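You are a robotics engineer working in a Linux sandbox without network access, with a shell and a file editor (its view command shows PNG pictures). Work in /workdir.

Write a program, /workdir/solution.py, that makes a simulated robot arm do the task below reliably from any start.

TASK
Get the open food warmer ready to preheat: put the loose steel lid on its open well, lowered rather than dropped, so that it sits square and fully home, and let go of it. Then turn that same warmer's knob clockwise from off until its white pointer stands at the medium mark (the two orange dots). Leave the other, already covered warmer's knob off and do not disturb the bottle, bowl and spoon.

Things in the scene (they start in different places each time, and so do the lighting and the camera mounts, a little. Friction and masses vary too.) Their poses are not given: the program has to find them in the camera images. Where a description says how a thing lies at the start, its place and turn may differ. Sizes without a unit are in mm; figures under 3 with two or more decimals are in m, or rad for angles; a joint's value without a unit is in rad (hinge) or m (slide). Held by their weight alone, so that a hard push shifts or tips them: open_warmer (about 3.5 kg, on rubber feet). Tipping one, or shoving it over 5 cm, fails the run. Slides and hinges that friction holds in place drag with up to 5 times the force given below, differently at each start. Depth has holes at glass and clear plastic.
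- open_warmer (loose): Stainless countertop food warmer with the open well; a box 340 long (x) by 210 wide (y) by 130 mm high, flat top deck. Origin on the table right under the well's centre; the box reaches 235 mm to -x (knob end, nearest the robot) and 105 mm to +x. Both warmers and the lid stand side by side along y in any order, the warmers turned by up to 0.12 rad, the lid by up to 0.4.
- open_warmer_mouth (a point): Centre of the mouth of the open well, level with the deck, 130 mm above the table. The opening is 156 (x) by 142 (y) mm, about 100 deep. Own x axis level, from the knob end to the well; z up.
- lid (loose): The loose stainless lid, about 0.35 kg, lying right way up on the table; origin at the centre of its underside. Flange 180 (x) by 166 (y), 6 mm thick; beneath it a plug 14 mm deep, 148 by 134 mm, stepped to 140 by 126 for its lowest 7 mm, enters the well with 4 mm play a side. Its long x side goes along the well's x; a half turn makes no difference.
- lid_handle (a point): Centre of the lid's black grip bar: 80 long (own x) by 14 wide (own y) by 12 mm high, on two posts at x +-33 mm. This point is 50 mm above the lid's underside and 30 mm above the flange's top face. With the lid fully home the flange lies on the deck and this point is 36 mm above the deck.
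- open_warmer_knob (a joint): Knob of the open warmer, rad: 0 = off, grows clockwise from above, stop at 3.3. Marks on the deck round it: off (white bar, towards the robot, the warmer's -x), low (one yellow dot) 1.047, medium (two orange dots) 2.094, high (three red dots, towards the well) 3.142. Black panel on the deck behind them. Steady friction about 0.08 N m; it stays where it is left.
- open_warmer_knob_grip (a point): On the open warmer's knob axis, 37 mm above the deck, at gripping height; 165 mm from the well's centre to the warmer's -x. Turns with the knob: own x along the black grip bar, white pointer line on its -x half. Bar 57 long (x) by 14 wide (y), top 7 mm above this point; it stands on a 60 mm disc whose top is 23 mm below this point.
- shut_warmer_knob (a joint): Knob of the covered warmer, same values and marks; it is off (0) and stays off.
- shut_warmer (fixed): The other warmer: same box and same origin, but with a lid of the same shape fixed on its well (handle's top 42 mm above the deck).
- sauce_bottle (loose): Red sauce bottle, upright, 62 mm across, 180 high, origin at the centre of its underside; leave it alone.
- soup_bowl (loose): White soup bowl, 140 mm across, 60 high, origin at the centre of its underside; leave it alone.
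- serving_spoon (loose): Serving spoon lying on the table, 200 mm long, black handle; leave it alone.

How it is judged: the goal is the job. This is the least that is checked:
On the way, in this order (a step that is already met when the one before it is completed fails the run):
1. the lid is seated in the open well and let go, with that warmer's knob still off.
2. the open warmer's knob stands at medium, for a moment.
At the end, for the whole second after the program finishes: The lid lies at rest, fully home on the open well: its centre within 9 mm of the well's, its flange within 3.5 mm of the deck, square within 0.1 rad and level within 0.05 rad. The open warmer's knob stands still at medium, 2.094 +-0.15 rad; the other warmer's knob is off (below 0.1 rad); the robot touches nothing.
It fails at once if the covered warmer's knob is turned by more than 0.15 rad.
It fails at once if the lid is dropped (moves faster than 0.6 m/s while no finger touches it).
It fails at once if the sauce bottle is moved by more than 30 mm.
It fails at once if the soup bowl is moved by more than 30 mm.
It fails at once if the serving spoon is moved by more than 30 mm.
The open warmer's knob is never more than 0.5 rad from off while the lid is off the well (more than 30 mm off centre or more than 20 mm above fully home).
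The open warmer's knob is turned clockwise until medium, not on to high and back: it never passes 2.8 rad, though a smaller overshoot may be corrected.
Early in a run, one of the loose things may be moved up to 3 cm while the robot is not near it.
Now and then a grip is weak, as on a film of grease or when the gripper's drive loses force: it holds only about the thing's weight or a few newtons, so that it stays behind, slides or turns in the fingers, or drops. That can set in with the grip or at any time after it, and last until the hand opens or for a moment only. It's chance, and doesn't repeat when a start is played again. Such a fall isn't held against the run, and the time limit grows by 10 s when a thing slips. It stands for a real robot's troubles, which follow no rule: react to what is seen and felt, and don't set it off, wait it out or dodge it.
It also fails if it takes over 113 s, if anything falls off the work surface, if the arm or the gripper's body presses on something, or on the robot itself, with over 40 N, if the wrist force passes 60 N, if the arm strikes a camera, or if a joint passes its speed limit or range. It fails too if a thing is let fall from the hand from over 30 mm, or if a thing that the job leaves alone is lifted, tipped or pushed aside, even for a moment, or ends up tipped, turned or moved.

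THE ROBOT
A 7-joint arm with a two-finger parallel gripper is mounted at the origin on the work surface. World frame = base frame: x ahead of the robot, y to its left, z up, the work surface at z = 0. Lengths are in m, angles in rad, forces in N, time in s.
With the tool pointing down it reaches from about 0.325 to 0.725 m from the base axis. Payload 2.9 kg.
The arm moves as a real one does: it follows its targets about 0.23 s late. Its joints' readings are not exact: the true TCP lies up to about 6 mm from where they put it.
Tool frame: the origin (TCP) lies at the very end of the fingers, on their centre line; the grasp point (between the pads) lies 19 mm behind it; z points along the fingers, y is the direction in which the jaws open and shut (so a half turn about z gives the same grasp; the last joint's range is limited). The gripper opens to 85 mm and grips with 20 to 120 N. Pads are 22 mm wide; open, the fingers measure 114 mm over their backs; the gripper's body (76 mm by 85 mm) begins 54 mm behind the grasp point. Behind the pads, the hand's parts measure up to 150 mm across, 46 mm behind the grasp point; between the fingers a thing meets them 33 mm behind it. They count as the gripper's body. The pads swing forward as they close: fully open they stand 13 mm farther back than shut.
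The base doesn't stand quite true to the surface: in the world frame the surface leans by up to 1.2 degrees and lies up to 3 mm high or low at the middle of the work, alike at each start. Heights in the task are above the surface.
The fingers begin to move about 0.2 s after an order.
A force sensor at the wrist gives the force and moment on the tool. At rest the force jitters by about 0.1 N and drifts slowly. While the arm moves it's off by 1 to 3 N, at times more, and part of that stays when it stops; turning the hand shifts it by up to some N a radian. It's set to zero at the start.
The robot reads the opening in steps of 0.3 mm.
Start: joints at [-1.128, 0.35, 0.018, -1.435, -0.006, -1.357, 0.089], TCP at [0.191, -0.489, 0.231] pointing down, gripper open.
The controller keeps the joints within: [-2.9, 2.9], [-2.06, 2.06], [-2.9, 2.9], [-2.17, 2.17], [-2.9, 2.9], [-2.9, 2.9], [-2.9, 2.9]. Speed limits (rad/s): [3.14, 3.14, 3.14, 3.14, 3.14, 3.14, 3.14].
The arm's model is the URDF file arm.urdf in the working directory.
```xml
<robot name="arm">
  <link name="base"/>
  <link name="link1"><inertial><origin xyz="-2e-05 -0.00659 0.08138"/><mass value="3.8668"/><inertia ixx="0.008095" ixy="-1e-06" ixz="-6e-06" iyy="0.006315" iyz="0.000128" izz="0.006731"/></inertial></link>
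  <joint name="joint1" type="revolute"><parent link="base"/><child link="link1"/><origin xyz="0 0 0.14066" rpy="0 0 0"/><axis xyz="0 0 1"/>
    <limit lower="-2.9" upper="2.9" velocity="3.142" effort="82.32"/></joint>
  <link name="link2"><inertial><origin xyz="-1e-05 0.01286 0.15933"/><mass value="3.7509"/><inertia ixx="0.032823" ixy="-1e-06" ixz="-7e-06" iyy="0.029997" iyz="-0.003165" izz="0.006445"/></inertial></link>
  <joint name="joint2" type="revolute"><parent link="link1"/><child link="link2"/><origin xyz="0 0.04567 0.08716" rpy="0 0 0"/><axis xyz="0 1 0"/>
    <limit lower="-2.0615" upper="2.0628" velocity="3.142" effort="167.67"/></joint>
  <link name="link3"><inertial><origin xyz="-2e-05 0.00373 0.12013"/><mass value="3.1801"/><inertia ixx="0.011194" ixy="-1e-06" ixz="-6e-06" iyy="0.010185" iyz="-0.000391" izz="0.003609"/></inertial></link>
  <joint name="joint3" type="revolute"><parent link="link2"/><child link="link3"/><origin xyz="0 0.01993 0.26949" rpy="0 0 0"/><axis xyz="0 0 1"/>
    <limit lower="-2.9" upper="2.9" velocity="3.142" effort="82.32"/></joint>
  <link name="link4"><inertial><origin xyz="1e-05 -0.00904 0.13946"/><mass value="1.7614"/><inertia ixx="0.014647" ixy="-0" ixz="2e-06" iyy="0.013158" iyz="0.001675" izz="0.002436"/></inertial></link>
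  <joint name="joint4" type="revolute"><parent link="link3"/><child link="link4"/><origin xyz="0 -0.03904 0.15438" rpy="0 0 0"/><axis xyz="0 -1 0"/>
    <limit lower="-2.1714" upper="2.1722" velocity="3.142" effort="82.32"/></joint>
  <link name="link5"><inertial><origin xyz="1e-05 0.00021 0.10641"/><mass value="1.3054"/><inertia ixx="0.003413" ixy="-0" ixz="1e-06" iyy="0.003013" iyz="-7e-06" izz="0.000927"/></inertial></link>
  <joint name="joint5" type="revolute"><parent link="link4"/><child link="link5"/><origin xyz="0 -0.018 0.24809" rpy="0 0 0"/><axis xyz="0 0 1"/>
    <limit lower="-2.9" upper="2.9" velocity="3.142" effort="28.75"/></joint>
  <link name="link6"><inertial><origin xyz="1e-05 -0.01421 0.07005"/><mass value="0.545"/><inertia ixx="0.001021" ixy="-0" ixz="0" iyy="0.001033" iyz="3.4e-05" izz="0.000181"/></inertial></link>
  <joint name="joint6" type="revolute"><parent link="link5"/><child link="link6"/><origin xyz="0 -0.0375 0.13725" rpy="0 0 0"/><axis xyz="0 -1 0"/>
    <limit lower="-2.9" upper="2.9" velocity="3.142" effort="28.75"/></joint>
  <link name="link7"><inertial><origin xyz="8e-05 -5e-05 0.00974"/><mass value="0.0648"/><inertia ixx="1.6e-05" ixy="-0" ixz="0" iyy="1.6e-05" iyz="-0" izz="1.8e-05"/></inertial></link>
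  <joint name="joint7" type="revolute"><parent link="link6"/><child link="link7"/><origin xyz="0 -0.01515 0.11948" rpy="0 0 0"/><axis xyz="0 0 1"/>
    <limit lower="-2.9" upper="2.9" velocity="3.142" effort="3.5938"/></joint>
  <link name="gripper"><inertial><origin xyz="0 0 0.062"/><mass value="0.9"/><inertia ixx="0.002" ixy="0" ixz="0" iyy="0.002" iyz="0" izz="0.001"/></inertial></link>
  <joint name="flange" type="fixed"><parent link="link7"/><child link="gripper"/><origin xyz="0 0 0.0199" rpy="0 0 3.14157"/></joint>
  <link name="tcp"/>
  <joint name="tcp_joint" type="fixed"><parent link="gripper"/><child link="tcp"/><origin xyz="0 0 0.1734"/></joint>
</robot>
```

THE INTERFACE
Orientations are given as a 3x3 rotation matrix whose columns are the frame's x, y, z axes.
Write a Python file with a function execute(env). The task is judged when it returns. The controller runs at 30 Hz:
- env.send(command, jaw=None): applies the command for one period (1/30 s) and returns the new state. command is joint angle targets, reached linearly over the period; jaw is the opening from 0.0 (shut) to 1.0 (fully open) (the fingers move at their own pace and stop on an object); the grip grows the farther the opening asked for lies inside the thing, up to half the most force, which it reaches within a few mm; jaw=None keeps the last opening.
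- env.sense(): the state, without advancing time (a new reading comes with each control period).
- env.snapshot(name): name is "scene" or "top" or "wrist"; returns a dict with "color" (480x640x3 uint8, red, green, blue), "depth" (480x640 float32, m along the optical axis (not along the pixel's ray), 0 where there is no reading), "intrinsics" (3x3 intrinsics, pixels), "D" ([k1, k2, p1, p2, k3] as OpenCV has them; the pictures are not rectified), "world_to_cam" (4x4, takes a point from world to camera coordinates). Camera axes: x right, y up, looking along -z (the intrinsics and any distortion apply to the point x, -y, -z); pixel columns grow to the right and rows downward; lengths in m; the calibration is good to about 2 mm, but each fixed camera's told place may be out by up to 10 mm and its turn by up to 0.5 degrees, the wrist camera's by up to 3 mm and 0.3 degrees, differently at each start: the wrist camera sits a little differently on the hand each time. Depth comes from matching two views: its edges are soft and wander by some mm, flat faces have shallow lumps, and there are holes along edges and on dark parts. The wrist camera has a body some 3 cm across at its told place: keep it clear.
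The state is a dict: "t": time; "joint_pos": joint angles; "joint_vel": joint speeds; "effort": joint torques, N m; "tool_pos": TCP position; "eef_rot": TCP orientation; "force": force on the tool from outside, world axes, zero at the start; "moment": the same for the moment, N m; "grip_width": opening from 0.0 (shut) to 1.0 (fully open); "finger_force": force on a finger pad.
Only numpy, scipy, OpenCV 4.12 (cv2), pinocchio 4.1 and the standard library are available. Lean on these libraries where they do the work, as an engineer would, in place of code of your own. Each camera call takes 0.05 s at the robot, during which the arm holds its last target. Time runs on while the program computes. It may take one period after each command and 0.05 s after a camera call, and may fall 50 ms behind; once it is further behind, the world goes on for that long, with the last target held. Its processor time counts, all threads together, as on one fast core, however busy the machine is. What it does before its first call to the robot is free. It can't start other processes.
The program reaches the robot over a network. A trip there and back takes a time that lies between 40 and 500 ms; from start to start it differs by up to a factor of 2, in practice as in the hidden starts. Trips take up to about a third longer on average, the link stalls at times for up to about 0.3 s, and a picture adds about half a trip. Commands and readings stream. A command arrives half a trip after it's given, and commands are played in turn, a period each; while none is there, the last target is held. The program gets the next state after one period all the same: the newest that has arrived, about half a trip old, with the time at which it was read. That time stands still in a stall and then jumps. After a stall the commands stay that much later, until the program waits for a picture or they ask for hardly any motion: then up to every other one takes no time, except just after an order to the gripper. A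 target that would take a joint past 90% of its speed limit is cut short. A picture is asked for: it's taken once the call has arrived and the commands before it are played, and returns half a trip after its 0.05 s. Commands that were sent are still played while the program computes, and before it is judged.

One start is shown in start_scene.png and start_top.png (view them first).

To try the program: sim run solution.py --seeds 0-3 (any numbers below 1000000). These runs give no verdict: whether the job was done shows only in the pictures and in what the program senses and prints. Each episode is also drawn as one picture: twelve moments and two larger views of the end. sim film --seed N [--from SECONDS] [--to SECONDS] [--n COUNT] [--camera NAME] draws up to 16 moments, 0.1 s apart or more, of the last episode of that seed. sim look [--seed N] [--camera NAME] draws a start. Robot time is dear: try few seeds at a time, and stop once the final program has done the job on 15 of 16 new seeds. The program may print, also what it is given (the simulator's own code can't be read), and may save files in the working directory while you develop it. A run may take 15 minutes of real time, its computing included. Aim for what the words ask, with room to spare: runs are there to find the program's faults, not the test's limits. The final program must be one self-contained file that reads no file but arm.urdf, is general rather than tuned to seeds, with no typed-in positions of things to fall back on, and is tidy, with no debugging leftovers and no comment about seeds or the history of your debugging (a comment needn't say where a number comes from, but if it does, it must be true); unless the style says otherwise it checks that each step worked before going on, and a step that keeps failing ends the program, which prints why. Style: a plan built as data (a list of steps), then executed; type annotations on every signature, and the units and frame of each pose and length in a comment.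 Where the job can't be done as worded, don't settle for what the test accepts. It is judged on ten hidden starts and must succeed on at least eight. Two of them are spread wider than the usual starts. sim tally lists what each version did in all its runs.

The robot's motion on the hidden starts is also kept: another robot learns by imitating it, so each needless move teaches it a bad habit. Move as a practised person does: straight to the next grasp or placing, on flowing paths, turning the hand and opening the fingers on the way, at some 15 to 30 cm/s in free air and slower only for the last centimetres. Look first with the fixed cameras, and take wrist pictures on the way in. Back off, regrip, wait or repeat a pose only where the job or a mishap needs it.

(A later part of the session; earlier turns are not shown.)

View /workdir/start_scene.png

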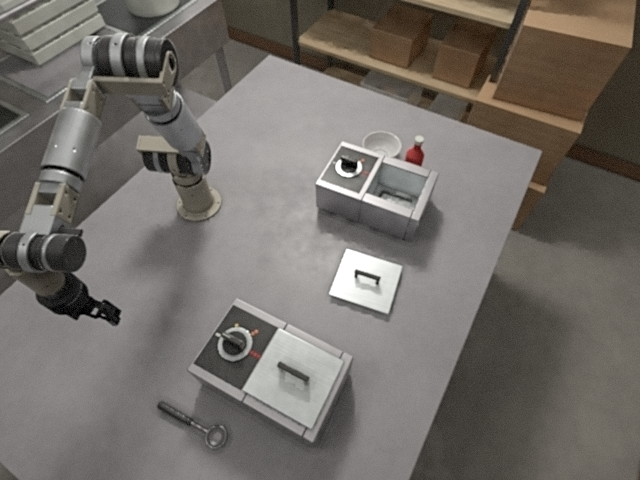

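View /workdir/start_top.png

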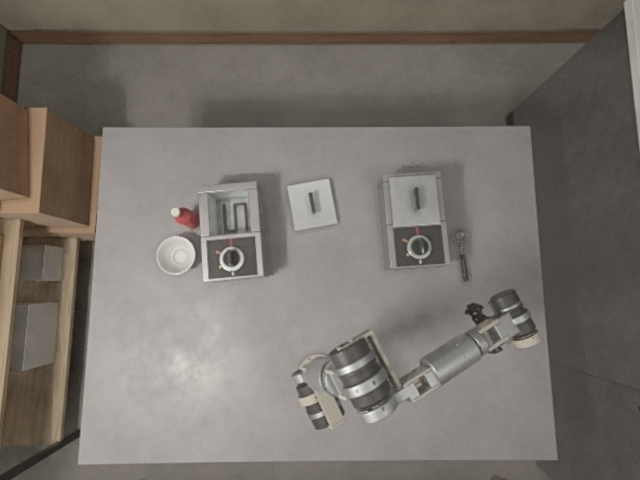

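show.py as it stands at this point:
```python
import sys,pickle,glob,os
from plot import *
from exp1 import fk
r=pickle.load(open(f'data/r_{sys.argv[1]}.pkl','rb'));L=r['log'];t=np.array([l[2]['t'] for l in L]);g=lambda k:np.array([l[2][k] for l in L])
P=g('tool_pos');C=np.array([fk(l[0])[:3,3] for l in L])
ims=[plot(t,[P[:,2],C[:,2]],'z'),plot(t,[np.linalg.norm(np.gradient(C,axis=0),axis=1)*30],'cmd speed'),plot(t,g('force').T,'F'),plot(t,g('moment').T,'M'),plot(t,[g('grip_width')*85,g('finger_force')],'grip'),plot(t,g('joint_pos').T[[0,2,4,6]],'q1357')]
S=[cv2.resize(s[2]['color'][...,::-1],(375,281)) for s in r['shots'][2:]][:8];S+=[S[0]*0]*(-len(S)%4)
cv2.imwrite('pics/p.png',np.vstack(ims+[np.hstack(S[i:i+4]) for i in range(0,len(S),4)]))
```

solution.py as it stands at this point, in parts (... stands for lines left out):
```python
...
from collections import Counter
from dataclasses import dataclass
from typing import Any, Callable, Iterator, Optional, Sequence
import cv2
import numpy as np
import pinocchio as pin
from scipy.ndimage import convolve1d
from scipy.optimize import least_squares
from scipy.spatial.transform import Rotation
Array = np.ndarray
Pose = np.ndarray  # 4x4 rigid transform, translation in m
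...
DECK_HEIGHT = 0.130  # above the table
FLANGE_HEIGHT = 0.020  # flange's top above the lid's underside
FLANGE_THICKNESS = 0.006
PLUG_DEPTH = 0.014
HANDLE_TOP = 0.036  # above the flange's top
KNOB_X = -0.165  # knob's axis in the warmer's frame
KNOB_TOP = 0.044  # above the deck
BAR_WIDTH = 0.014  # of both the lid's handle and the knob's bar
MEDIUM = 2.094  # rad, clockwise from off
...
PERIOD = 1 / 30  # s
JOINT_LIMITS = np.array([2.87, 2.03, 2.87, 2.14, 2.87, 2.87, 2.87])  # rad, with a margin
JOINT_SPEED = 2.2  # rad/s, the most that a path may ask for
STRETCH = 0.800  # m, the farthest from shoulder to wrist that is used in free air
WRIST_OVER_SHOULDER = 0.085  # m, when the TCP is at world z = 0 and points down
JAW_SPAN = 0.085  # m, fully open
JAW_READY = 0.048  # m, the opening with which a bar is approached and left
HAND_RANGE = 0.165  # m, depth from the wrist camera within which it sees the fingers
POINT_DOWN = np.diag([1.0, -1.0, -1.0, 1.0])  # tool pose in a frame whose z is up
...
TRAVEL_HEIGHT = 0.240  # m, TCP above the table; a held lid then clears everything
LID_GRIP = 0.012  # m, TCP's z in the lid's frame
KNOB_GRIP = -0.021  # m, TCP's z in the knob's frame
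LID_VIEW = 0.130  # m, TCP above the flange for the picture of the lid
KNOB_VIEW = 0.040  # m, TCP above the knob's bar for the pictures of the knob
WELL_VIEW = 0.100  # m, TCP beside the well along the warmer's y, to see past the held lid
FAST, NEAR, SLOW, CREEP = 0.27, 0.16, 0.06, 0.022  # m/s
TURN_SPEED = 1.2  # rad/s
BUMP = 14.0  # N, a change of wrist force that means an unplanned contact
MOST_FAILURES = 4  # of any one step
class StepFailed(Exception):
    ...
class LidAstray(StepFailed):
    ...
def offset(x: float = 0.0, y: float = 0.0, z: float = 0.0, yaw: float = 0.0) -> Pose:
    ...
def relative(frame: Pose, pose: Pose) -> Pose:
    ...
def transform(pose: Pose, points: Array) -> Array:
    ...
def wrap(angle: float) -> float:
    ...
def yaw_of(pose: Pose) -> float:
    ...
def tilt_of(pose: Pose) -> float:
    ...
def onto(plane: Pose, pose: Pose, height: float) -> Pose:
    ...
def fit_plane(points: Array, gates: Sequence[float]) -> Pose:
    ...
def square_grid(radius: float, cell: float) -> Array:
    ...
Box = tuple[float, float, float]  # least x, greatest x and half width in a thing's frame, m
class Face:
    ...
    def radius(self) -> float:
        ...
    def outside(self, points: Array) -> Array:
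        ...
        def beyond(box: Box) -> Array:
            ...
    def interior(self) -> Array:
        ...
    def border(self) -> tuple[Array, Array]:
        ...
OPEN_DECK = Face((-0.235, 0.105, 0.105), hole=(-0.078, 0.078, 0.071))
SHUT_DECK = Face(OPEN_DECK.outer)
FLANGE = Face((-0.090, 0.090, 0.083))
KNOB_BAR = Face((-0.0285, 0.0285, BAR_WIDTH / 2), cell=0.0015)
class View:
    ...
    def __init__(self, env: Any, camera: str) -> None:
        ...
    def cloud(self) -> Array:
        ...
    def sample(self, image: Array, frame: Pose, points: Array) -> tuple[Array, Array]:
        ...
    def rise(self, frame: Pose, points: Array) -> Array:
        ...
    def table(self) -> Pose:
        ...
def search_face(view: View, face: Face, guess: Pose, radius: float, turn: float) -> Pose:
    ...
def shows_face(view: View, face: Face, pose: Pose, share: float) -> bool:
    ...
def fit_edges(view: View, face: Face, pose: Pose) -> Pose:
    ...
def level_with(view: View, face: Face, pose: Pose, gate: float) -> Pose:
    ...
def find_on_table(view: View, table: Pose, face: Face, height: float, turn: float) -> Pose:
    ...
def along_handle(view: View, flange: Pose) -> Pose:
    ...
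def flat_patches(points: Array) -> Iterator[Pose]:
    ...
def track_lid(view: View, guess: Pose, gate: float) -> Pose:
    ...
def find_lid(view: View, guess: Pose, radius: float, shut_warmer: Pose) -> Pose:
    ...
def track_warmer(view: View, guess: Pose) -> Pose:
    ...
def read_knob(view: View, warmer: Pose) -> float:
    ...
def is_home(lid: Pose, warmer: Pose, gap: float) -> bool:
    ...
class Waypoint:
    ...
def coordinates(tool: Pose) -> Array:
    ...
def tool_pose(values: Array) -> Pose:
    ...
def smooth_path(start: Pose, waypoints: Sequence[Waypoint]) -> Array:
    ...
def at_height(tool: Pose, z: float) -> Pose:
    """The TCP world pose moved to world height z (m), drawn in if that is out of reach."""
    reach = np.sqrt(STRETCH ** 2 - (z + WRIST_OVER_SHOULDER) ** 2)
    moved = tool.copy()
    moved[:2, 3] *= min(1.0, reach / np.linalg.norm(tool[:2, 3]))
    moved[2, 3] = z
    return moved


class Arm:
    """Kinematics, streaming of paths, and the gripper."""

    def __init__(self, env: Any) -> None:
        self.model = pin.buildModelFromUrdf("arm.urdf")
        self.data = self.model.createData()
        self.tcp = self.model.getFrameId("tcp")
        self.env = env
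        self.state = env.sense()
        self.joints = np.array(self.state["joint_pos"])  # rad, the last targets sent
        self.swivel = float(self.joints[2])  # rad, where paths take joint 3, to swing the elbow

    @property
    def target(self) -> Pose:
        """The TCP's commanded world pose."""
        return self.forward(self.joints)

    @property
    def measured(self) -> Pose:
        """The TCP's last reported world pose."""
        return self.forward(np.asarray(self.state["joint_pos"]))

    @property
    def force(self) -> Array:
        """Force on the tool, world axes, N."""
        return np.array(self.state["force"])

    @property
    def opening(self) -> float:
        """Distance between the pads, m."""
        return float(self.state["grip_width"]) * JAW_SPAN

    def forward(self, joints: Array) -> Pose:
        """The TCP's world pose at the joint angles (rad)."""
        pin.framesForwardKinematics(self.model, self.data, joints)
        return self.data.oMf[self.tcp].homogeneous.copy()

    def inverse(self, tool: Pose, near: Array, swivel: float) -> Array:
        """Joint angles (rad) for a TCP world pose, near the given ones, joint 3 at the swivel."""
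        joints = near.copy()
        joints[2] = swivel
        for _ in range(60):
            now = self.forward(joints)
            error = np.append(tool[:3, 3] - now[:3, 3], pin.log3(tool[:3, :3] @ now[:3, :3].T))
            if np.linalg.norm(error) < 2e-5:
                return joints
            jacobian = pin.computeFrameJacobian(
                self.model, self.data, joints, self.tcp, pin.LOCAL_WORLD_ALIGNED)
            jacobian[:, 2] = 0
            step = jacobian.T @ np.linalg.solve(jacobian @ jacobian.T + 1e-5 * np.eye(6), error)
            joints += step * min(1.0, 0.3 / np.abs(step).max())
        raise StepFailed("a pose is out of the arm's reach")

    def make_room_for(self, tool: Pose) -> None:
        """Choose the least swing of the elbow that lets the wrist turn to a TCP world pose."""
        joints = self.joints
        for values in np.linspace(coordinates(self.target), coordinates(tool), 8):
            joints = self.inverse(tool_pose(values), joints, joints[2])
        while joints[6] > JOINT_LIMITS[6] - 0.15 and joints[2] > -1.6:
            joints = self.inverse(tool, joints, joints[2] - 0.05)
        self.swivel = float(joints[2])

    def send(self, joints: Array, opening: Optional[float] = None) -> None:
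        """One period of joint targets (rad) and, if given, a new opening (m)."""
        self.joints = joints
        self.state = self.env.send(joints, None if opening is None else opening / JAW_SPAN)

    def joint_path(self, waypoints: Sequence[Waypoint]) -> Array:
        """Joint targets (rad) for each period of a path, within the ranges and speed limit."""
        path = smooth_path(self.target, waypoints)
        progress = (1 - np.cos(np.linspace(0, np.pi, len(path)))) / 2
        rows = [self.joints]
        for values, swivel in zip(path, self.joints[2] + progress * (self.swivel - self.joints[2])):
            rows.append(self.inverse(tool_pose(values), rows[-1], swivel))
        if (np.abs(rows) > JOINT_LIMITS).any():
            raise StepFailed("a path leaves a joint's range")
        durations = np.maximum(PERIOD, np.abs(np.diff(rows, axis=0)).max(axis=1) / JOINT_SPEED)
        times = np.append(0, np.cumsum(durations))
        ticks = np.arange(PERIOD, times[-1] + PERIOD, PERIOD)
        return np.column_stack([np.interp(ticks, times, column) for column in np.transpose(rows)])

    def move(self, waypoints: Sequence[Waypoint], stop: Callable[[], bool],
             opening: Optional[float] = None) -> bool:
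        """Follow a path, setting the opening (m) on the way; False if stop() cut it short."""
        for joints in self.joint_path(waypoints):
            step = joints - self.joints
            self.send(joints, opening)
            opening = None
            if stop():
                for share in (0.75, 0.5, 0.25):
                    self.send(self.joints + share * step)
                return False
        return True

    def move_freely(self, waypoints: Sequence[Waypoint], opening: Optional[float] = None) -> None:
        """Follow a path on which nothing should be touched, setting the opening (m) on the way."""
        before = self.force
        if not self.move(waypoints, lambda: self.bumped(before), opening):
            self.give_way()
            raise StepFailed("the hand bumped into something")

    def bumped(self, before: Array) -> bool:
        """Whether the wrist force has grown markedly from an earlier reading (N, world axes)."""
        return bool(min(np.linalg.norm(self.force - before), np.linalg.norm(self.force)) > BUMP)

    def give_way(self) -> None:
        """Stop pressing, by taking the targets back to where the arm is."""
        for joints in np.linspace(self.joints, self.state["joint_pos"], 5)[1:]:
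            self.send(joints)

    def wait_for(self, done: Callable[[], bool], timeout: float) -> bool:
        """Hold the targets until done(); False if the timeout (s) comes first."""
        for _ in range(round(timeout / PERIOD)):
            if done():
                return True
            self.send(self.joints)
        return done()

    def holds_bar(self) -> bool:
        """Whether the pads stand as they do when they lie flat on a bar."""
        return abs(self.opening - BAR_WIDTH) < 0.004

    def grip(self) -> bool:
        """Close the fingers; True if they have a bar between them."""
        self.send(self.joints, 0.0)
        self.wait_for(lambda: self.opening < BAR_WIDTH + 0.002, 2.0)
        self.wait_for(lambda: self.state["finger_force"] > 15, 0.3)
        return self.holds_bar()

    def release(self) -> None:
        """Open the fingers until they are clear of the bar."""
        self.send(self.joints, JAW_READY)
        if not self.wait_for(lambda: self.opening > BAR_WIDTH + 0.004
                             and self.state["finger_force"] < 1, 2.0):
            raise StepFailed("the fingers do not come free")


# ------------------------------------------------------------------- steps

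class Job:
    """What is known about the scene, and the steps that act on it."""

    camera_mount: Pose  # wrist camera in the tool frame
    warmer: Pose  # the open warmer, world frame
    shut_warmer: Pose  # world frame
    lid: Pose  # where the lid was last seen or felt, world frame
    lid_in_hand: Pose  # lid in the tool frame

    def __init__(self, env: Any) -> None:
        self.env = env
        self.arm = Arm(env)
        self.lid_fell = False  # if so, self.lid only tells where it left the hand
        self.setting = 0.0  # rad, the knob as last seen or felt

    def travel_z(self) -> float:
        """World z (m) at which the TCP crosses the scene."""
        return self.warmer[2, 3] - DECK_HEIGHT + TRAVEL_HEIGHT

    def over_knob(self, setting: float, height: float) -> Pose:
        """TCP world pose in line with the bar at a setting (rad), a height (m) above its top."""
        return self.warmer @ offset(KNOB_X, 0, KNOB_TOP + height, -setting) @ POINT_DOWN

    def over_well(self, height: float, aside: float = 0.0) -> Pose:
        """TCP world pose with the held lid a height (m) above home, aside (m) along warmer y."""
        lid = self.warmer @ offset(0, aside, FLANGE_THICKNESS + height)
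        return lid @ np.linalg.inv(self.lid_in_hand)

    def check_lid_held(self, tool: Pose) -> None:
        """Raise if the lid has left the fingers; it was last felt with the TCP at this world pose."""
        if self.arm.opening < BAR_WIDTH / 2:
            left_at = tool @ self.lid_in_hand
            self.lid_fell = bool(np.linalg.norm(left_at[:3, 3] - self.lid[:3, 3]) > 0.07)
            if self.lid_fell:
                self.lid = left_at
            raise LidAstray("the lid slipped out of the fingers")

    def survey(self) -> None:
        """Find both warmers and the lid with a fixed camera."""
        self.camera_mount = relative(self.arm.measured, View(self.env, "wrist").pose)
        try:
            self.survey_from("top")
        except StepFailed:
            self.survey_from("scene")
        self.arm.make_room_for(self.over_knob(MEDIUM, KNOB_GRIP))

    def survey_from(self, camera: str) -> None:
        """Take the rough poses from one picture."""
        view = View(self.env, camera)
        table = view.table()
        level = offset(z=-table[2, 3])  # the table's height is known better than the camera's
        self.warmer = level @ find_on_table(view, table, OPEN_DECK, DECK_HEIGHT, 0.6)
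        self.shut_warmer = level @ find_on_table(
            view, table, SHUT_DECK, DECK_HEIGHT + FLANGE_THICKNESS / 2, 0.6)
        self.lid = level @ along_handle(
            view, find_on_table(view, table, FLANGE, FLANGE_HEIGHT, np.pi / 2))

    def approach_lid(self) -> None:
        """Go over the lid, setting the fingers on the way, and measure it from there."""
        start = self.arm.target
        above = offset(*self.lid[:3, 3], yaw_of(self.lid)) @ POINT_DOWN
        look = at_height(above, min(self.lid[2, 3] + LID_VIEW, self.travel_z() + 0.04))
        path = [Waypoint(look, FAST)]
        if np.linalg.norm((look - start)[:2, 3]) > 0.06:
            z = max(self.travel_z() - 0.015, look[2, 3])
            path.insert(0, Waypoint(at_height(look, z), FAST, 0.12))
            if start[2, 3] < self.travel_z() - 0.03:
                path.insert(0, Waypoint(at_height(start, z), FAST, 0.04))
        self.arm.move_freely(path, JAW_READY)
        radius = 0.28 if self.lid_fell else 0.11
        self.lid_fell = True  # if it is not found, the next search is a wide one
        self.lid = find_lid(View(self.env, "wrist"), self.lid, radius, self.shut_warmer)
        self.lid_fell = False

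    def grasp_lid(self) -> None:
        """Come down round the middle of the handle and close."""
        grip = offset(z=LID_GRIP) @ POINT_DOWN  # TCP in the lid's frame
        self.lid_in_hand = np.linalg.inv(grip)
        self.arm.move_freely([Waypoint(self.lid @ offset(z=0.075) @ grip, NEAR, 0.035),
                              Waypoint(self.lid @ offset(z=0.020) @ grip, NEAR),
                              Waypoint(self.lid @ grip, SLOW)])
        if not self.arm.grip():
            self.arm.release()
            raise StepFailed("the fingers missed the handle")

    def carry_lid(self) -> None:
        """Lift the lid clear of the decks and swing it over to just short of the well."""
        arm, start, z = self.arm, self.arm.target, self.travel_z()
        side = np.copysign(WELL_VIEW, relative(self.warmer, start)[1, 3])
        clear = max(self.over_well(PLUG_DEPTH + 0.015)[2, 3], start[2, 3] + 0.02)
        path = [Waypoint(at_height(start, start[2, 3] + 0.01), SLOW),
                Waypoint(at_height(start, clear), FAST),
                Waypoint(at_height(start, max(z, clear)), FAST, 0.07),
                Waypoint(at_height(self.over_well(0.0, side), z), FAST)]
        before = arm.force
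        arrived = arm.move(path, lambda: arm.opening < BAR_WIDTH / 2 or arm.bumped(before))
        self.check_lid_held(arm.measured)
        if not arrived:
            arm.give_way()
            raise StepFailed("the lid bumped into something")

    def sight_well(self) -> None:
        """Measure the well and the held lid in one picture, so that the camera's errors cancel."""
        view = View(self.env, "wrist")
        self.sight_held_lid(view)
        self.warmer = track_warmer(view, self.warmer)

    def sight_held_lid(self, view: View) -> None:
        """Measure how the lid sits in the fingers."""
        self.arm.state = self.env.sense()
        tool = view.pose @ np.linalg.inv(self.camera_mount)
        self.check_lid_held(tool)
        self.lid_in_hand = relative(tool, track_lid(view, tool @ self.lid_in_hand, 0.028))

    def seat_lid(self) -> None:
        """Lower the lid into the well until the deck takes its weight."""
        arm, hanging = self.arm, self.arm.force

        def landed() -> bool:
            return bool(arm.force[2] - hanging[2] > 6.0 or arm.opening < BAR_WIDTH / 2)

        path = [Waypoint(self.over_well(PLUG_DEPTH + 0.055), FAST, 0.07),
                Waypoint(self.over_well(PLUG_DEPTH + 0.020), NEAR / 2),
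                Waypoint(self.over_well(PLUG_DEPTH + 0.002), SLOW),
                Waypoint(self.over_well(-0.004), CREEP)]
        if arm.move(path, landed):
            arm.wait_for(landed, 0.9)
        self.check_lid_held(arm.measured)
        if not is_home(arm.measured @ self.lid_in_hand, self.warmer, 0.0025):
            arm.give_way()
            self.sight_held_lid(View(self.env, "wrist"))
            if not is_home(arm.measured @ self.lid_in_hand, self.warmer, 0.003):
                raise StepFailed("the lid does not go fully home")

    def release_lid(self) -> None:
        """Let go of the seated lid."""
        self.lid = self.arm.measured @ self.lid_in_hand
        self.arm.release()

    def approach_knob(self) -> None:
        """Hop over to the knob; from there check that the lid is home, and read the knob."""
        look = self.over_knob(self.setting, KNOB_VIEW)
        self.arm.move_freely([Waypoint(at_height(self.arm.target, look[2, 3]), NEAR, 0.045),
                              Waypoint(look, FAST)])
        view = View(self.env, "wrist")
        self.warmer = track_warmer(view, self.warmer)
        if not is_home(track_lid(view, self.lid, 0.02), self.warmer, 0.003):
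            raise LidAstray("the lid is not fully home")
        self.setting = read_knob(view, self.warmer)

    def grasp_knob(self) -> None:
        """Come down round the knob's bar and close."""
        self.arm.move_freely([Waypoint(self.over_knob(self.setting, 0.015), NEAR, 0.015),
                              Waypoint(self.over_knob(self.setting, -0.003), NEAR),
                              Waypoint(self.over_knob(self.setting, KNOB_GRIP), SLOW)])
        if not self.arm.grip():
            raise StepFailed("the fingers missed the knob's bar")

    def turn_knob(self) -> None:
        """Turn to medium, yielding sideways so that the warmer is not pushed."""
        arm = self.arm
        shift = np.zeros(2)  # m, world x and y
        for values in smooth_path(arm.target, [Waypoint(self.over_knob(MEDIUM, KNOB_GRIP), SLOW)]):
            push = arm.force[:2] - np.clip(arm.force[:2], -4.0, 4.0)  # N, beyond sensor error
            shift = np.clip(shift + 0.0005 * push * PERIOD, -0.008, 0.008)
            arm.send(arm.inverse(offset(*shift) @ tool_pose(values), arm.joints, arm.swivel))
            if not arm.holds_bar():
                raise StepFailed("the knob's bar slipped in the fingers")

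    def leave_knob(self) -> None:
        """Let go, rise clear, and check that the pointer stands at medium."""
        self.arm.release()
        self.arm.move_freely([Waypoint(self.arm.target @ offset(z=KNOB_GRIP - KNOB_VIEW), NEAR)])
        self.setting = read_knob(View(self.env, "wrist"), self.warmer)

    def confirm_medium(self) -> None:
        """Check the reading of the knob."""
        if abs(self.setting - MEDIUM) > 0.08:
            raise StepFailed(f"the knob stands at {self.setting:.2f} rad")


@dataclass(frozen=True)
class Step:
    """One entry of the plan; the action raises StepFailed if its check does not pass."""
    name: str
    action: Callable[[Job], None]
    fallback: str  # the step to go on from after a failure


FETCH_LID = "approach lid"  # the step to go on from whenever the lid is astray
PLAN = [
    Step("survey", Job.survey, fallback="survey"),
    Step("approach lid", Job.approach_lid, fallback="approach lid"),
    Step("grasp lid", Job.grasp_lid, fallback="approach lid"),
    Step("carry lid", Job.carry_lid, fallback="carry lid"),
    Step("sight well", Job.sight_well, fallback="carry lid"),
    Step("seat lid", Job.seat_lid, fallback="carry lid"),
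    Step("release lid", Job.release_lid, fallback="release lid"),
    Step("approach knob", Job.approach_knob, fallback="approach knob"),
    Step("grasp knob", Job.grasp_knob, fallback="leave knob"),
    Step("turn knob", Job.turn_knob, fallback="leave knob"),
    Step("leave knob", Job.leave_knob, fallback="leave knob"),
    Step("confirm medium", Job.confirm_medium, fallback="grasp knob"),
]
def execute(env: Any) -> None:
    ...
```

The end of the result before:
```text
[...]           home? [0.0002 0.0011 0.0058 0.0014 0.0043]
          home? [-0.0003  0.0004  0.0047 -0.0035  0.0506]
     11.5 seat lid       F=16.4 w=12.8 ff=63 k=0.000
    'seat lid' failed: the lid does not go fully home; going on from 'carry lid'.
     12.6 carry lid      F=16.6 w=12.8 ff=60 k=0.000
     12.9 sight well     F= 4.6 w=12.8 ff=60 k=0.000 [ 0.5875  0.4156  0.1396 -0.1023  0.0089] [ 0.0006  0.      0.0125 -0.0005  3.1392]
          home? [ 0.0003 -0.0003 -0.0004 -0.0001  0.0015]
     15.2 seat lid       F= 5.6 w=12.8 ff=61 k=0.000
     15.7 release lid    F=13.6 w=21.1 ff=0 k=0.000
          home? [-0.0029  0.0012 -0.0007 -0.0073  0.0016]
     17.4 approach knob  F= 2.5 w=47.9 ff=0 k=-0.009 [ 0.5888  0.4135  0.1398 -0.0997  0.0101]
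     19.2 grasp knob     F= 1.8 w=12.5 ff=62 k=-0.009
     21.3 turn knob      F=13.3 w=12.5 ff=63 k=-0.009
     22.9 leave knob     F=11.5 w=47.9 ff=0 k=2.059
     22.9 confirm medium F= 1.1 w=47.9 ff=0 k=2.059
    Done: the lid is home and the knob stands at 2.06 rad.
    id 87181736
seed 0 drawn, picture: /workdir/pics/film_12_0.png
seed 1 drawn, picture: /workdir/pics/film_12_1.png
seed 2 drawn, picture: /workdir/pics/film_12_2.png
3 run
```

```bash
cd /workdir; python3 show.py 104255503; cat > t2.py <<'E'
from solution import *
import pickle,glob,os
np.set_printoptions(precision=4,suppress=True,linewidth=200)
class Env:
    def __init__(s,d):s.d=d
    def snapshot(s,n):return s.d
def edges(view,face,pose):
    points,normals=face.border();across=np.linspace(-1,1,81)*min(.012,.9*face.outer[2]);probes=points[:,None]+across[:,None]*normals[:,None]
    rise=view.rise(pose,probes);fo=np.where(rise<-view.noise,across,1.).min(1);on=(abs(rise)<view.noise)&(across<fo[:,None]);lo=np.where(on,across,-1.).max(1)
    clear=(fo-lo<.004)&~(rise>2*view.noise).any(1);c=relative(pose,view.pose)[:3,3];d=((c[:2]-points)*normals).sum(1)/c[2]
    o=''
    for k in np.unique(d.round(5)):
        m=clear&(d.round(5)==k)
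        if m.sum()>3:o+=f" | n{normals[m][0].round().astype(int)} d{k:+.2f} N{m.sum()} {np.median(lo[m])*1e3:+.1f},{np.median(fo[m])*1e3:+.1f}"
    return o
for fn,g in zip(sorted(glob.glob('data/e_*'),key=os.path.getmtime),[(.6,0,.13,.1),(.59,.41,.13,-.1),(.6,-.37,.13,-.05)]):
    d=pickle.load(open(fn,'rb'));V=lambda k:View(Env(d[k]),'wrist');w=track_warmer(V('well'),offset(*g))
    for k in ('well','hover','knob','h20','h14','h08'):
        v=V(k);print(k,edges(v,OPEN_DECK,level_with(v,OPEN_DECK,w,.003)))
    print()
E
python3 t2.py
```

View /workdir/pics/p.png

View /workdir/pics/film_12_2.png

```text
well  | n[-1  0] d-1.27 N10 -6.1,-5.9 | n[ 0 -1] d-0.44 N59 -2.4,-2.1 | n[0 1] d-0.41 N45 -3.6,-3.3 | n[1 0] d-0.10 N62 -1.8,-1.5 | n[-1  0] d-0.01 N42 -0.9,-0.6 | n[ 0 -1] d+0.27 N36 +1.2,+1.5 | n[0 1] d+0.31 N46 +0.3,+0.6 | n[1 0] d+0.64 N28 +1.5,+1.8
hover  | n[ 0 -1] d-0.54 N62 -2.1,-1.8 | n[0 1] d-0.51 N48 -3.6,-3.3 | n[1 0] d-0.13 N63 -1.5,-1.2 | n[-1  0] d-0.00 N42 -0.6,-0.3 | n[ 0 -1] d+0.34 N38 +1.5,+1.8 | n[0 1] d+0.37 N46 +0.6,+0.9
knob  | n[-1  0] d-0.66 N28 -3.9,-3.6 | n[0 1] d-0.47 N60 -3.9,-3.6 | n[ 0 -1] d-0.46 N69 -3.0,-2.7 | n[1 0] d-0.03 N42 -0.9,-0.6 | n[0 1] d+0.31 N21 +0.0,+0.3 | n[ 0 -1] d+0.32 N20 +0.3,+0.6
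h20  | n[ 0 -1] d-1.26 N33 -4.2,-3.9 | n[ 0 -1] d-0.54 N46 -2.7,-2.4 | n[-1  0] d-0.09 N32 -2.7,-2.4 | n[1 0] d-0.02 N41 -0.6,-0.3 | n[0 1] d+0.40 N63 +0.3,+0.6 | n[1 0] d+0.73 N42 +3.5,+3.8 | n[0 1] d+1.12 N18 +2.0,+2.3
h14  | n[-1  0] d-1.34 N10 -8.5,-8.2 | n[ 0 -1] d-1.01 N89 -3.6,-3.0 | n[ 0 -1] d-0.29 N46 -2.1,-1.8 | n[-1  0] d-0.07 N42 -2.4,-2.1 | n[1 0] d-0.04 N59 -0.6,-0.3 | n[0 1] d+0.15 N52 -1.0,-0.7 | n[1 0] d+0.70 N42 +3.0,+3.3 | n[0 1] d+0.87 N46 +1.5,+1.8
h08  | n[ 0 -1] d-0.77 N86 -3.0,-2.7 | n[0 1] d-0.09 N40 -3.0,-2.7 | n[1 0] d-0.07 N63 -1.2,-0.9 | n[ 0 -1] d-0.05 N45 -0.3,+0.0 | n[-1  0] d-0.04 N42 -1.8,-1.5 | n[0 1] d+0.63 N46 +0.6,+0.9 | n[1 0] d+0.67 N32 +2.4,+2.7

well  | n[0 1] d-0.53 N56 -3.3,-3.0 | n[ 0 -1] d-0.33 N68 -3.3,-3.0 | n[1 0] d-0.08 N63 -1.8,-1.5 | n[-1  0] d-0.03 N42 -0.9,-0.6 | n[0 1] d+0.19 N35 +0.0,+0.3 | n[ 0 -1] d+0.39 N38 +0.0,+0.3 | n[1 0] d+0.67 N24 +2.1,+2.4
hover  | n[0 1] d-0.67 N36 -3.3,-3.0
knob  | n[-1  0] d-0.71 N26 -4.3,-3.9 | n[0 1] d-0.63 N67 -4.2,-3.6 | n[ 0 -1] d-0.31 N70 -2.7,-2.4 | n[1 0] d+0.01 N42 -0.6,-0.3 | n[0 1] d+0.16 N23 -0.3,+0.0 | n[ 0 -1] d+0.48 N20 +0.6,+0.9
h20  | n[-1  0] d-0.11 N21 -1.8,-1.5 | n[1 0] d+0.01 N20 -1.8,-1.3 | n[1 0] d+0.75 N30 +1.5,+1.8
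h14  | n[0 1] d-1.09 N13 -6.0,-5.7 | n[-1  0] d-0.09 N22 -0.9,-0.6 | n[1 0] d-0.02 N20 -2.1,-1.8 | n[1 0] d+0.72 N25 +1.5,+1.8 | n[ 0 -1] d+0.95 N32 +2.9,+3.2
h08  | n[0 1] d-0.85 N70 -3.9,-3.6 | n[-1  0] d-0.07 N7 -0.9,-0.6 | n[1 0] d-0.04 N17 -2.1,-1.8 | n[1 0] d+0.70 N9 +1.2,+1.5 | n[ 0 -1] d+0.71 N46 +2.4,+2.7

well  | n[-1  0] d-1.24 N6 -6.9,-6.6 | n[0 1] d-0.54 N47 -4.2,-3.9 | n[ 0 -1] d-0.30 N59 -3.3,-3.0 | n[1 0] d-0.11 N63 -2.1,-1.8 | n[-1  0] d+0.00 N42 -1.2,-0.9 | n[0 1] d+0.16 N39 -0.6,-0.3 | n[ 0 -1] d+0.40 N32 +1.2,+1.5 | n[1 0] d+0.62 N25 +2.4,+2.7
hover 
knob  | n[-1  0] d-0.64 N28 -4.0,-3.7 | n[0 1] d-0.56 N65 -4.8,-4.5 | n[ 0 -1] d-0.35 N66 -2.4,-2.1 | n[1 0] d-0.04 N42 -1.5,-1.2 | n[0 1] d+0.20 N19 -0.9,-0.6 | n[ 0 -1] d+0.41 N22 +1.4,+1.7
h20  | n[-1  0] d-1.20 N16 -7.5,-7.2 | n[ 0 -1] d-1.10 N36 -3.9,-3.6 | n[1 0] d-0.16 N36 -1.8,-1.5 | n[-1  0] d+0.05 N38 -0.7,-0.4 | n[1 0] d+0.58 N42 +1.8,+2.1 | n[0 1] d+0.96 N32 +2.1,+2.4
h14  | n[ 0 -1] d-0.86 N100 -3.6,-3.3 | n[1 0] d-0.14 N33 -2.1,-1.8 | n[-1  0] d+0.04 N23 -0.6,-0.3 | n[1 0] d+0.59 N25 +2.1,+2.4 | n[0 1] d+0.72 N46 +1.2,+1.5
h08  | n[ 0 -1] d-0.61 N84 -3.0,-2.7 | n[1 0] d-0.13 N13 -1.8,-1.5 | n[-1  0] d+0.02 N4 -0.1,+0.2 | n[0 1] d+0.48 N46 +0.6,+0.9 | n[1 0] d+0.60 N6 +2.1,+2.4
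```

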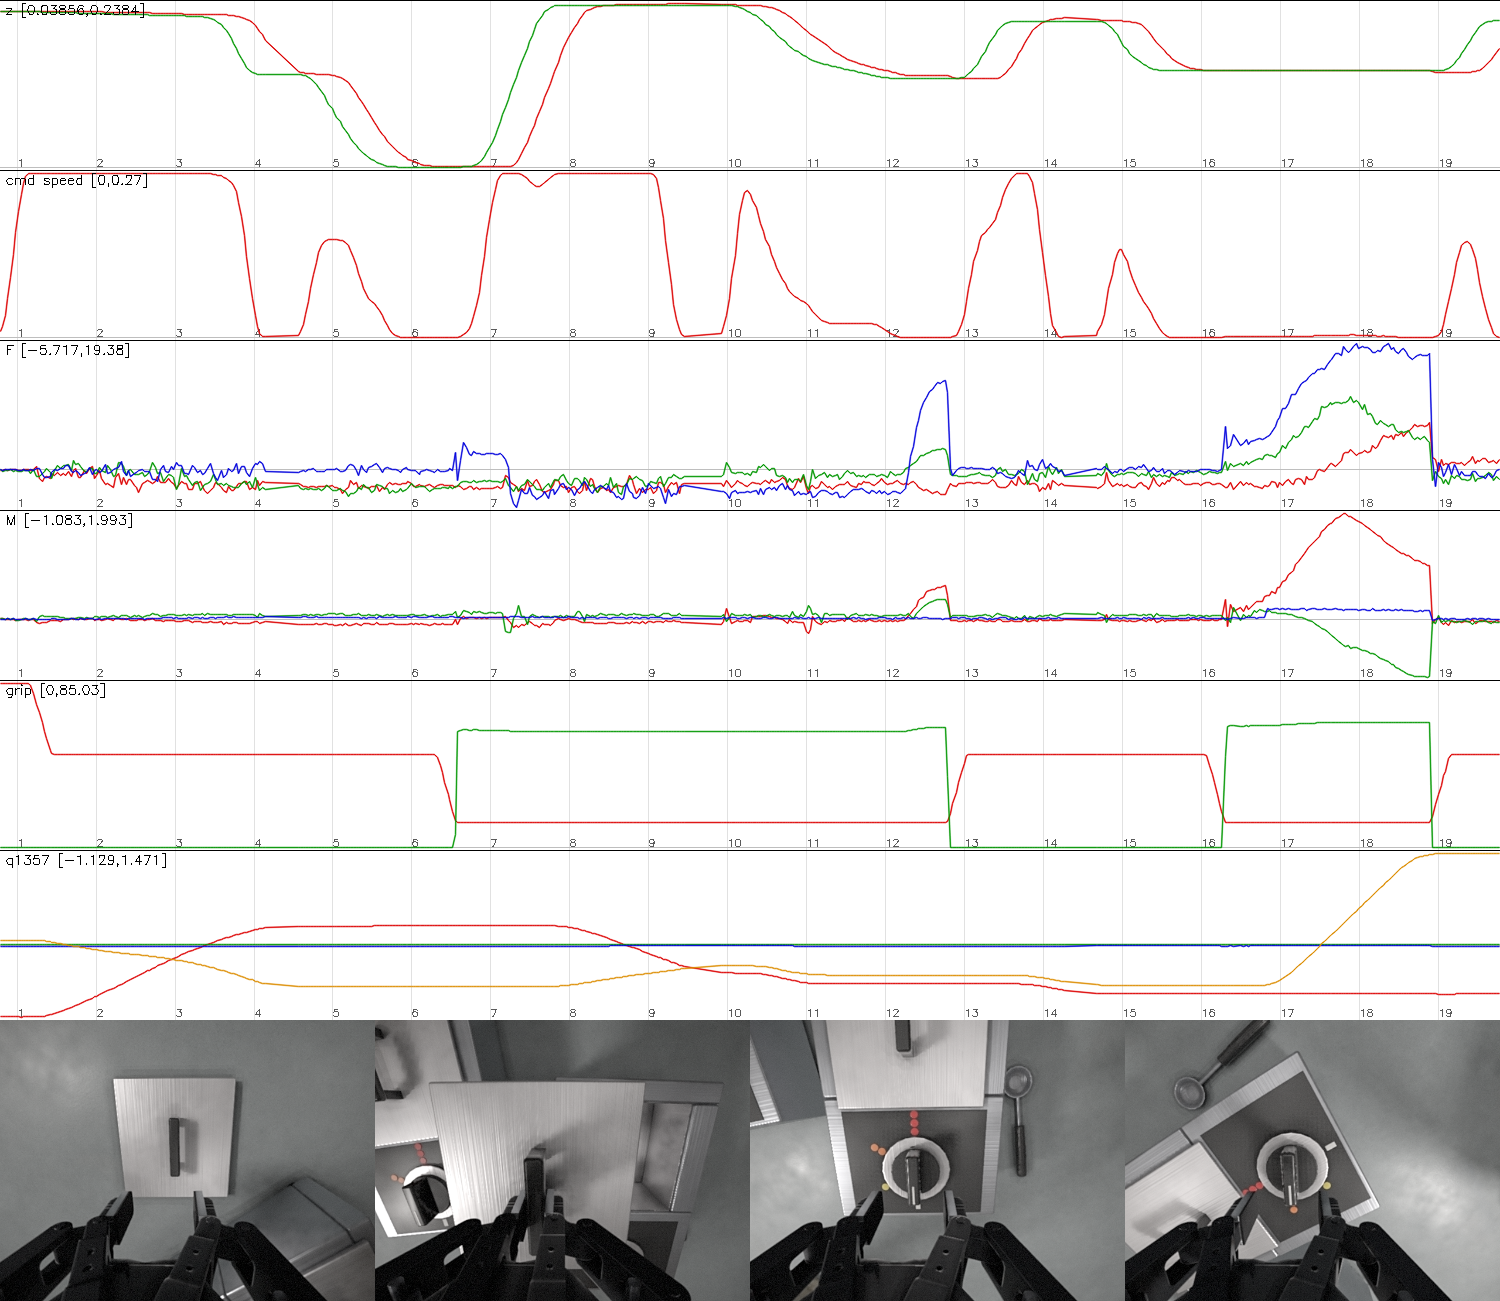

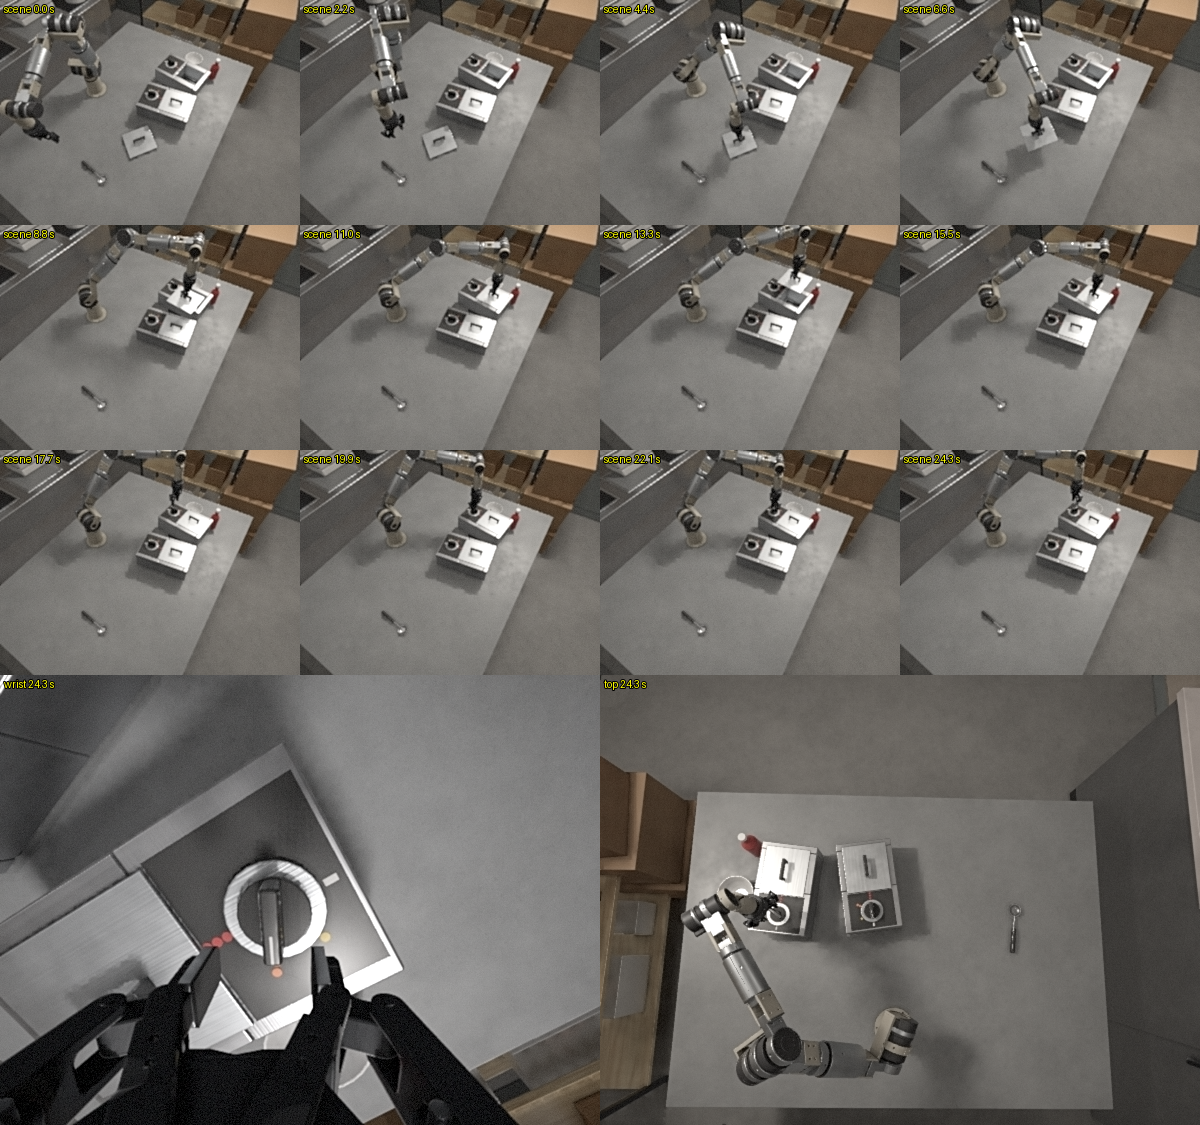

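```bash
cd /workdir; sed -i '/^for fn,g/,$d' t2.py; cat > t3.py <<'E'
from t2 import *
for fn in sorted(glob.glob('data/r_*'),key=os.path.getmtime):
    r=pickle.load(open(fn,'rb'));S={}
    for n,t,s in r['steps']:S.setdefault(n,s)
    P={}
    for n,c,s in r['shots']:P.setdefault(n,s)
    v=View(Env(P['approach lid']),'wrist');print('table',edges(v,FLANGE,S['approach lid']['lid']))
    v=View(Env(P['sight well']),'wrist');s=S['sight well'];print('hand',edges(v,FLANGE,v.pose@np.linalg.inv(s['camera_mount'])@s['lid_in_hand']))
    v=View(Env(P['approach knob']),'wrist');s=S['approach knob'];print('home',edges(v,FLANGE,track_lid(v,s['lid'],.02)));print('deck',edges(v,OPEN_DECK,s['warmer']))
E
python3 t3.py
```

```text
table  | n[-1  0] d-0.57 N37 -1.2,-0.9 | n[ 0 -1] d-0.35 N54 -2.1,-1.8 | n[0 1] d-0.24 N54 -2.4,-2.1 | n[1 0] d-0.07 N49 -1.8,-1.5
hand  | n[0 1] d-0.67 N36 -2.1,-1.8 | n[ 0 -1] d-0.40 N42 -2.1,-1.8 | n[1 0] d-0.09 N49 -2.1,-1.8
home  | n[0 1] d-0.45 N27 -0.9,-0.6 | n[ 0 -1] d-0.28 N28 -1.0,-0.7 | n[-1  0] d-0.06 N49 -1.2,-0.9
deck  | n[-1  0] d-0.68 N24 -3.6,-3.3 | n[0 1] d-0.52 N64 -3.7,-3.4 | n[ 0 -1] d-0.38 N71 -3.9,-3.6
table  | n[-1  0] d-0.54 N34 -1.8,-1.5 | n[0 1] d-0.35 N50 -1.8,-1.5 | n[ 0 -1] d-0.25 N54 -1.8,-1.5 | n[1 0] d-0.10 N49 -1.5,-1.2
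hand  | n[0 1] d-0.65 N36 -1.8,-1.5 | n[ 0 -1] d-0.42 N42 -2.1,-1.8 | n[1 0] d-0.10 N49 -1.8,-1.5
home  | n[0 1] d-0.49 N26 -1.2,-0.9 | n[ 0 -1] d-0.25 N25 -1.2,-0.9 | n[-1  0] d-0.04 N49 -1.2,-0.9
deck  | n[-1  0] d-0.66 N29 -3.6,-3.3 | n[0 1] d-0.56 N68 -3.3,-3.0 | n[ 0 -1] d-0.35 N69 -3.6,-3.3
table  | n[-1  0] d-0.65 N29 -1.8,-1.5 | n[0 1] d-0.38 N40 -1.8,-1.5 | n[ 0 -1] d-0.21 N53 -1.8,-1.5 | n[1 0] d+0.01 N49 -1.8,-1.5
hand  | n[0 1] d-0.65 N36 -2.1,-1.8 | n[ 0 -1] d-0.42 N42 -2.1,-1.8 | n[1 0] d-0.10 N49 -2.1,-1.8
home  | n[0 1] d-0.44 N26 -1.2,-0.9 | n[ 0 -1] d-0.31 N26 -1.2,-0.9 | n[-1  0] d-0.05 N49 -0.9,-0.6
deck  | n[-1  0] d-0.67 N30 -3.3,-3.0 | n[0 1] d-0.51 N63 -3.3,-3.0 | n[ 0 -1] d-0.40 N67 -3.6,-3.3
```

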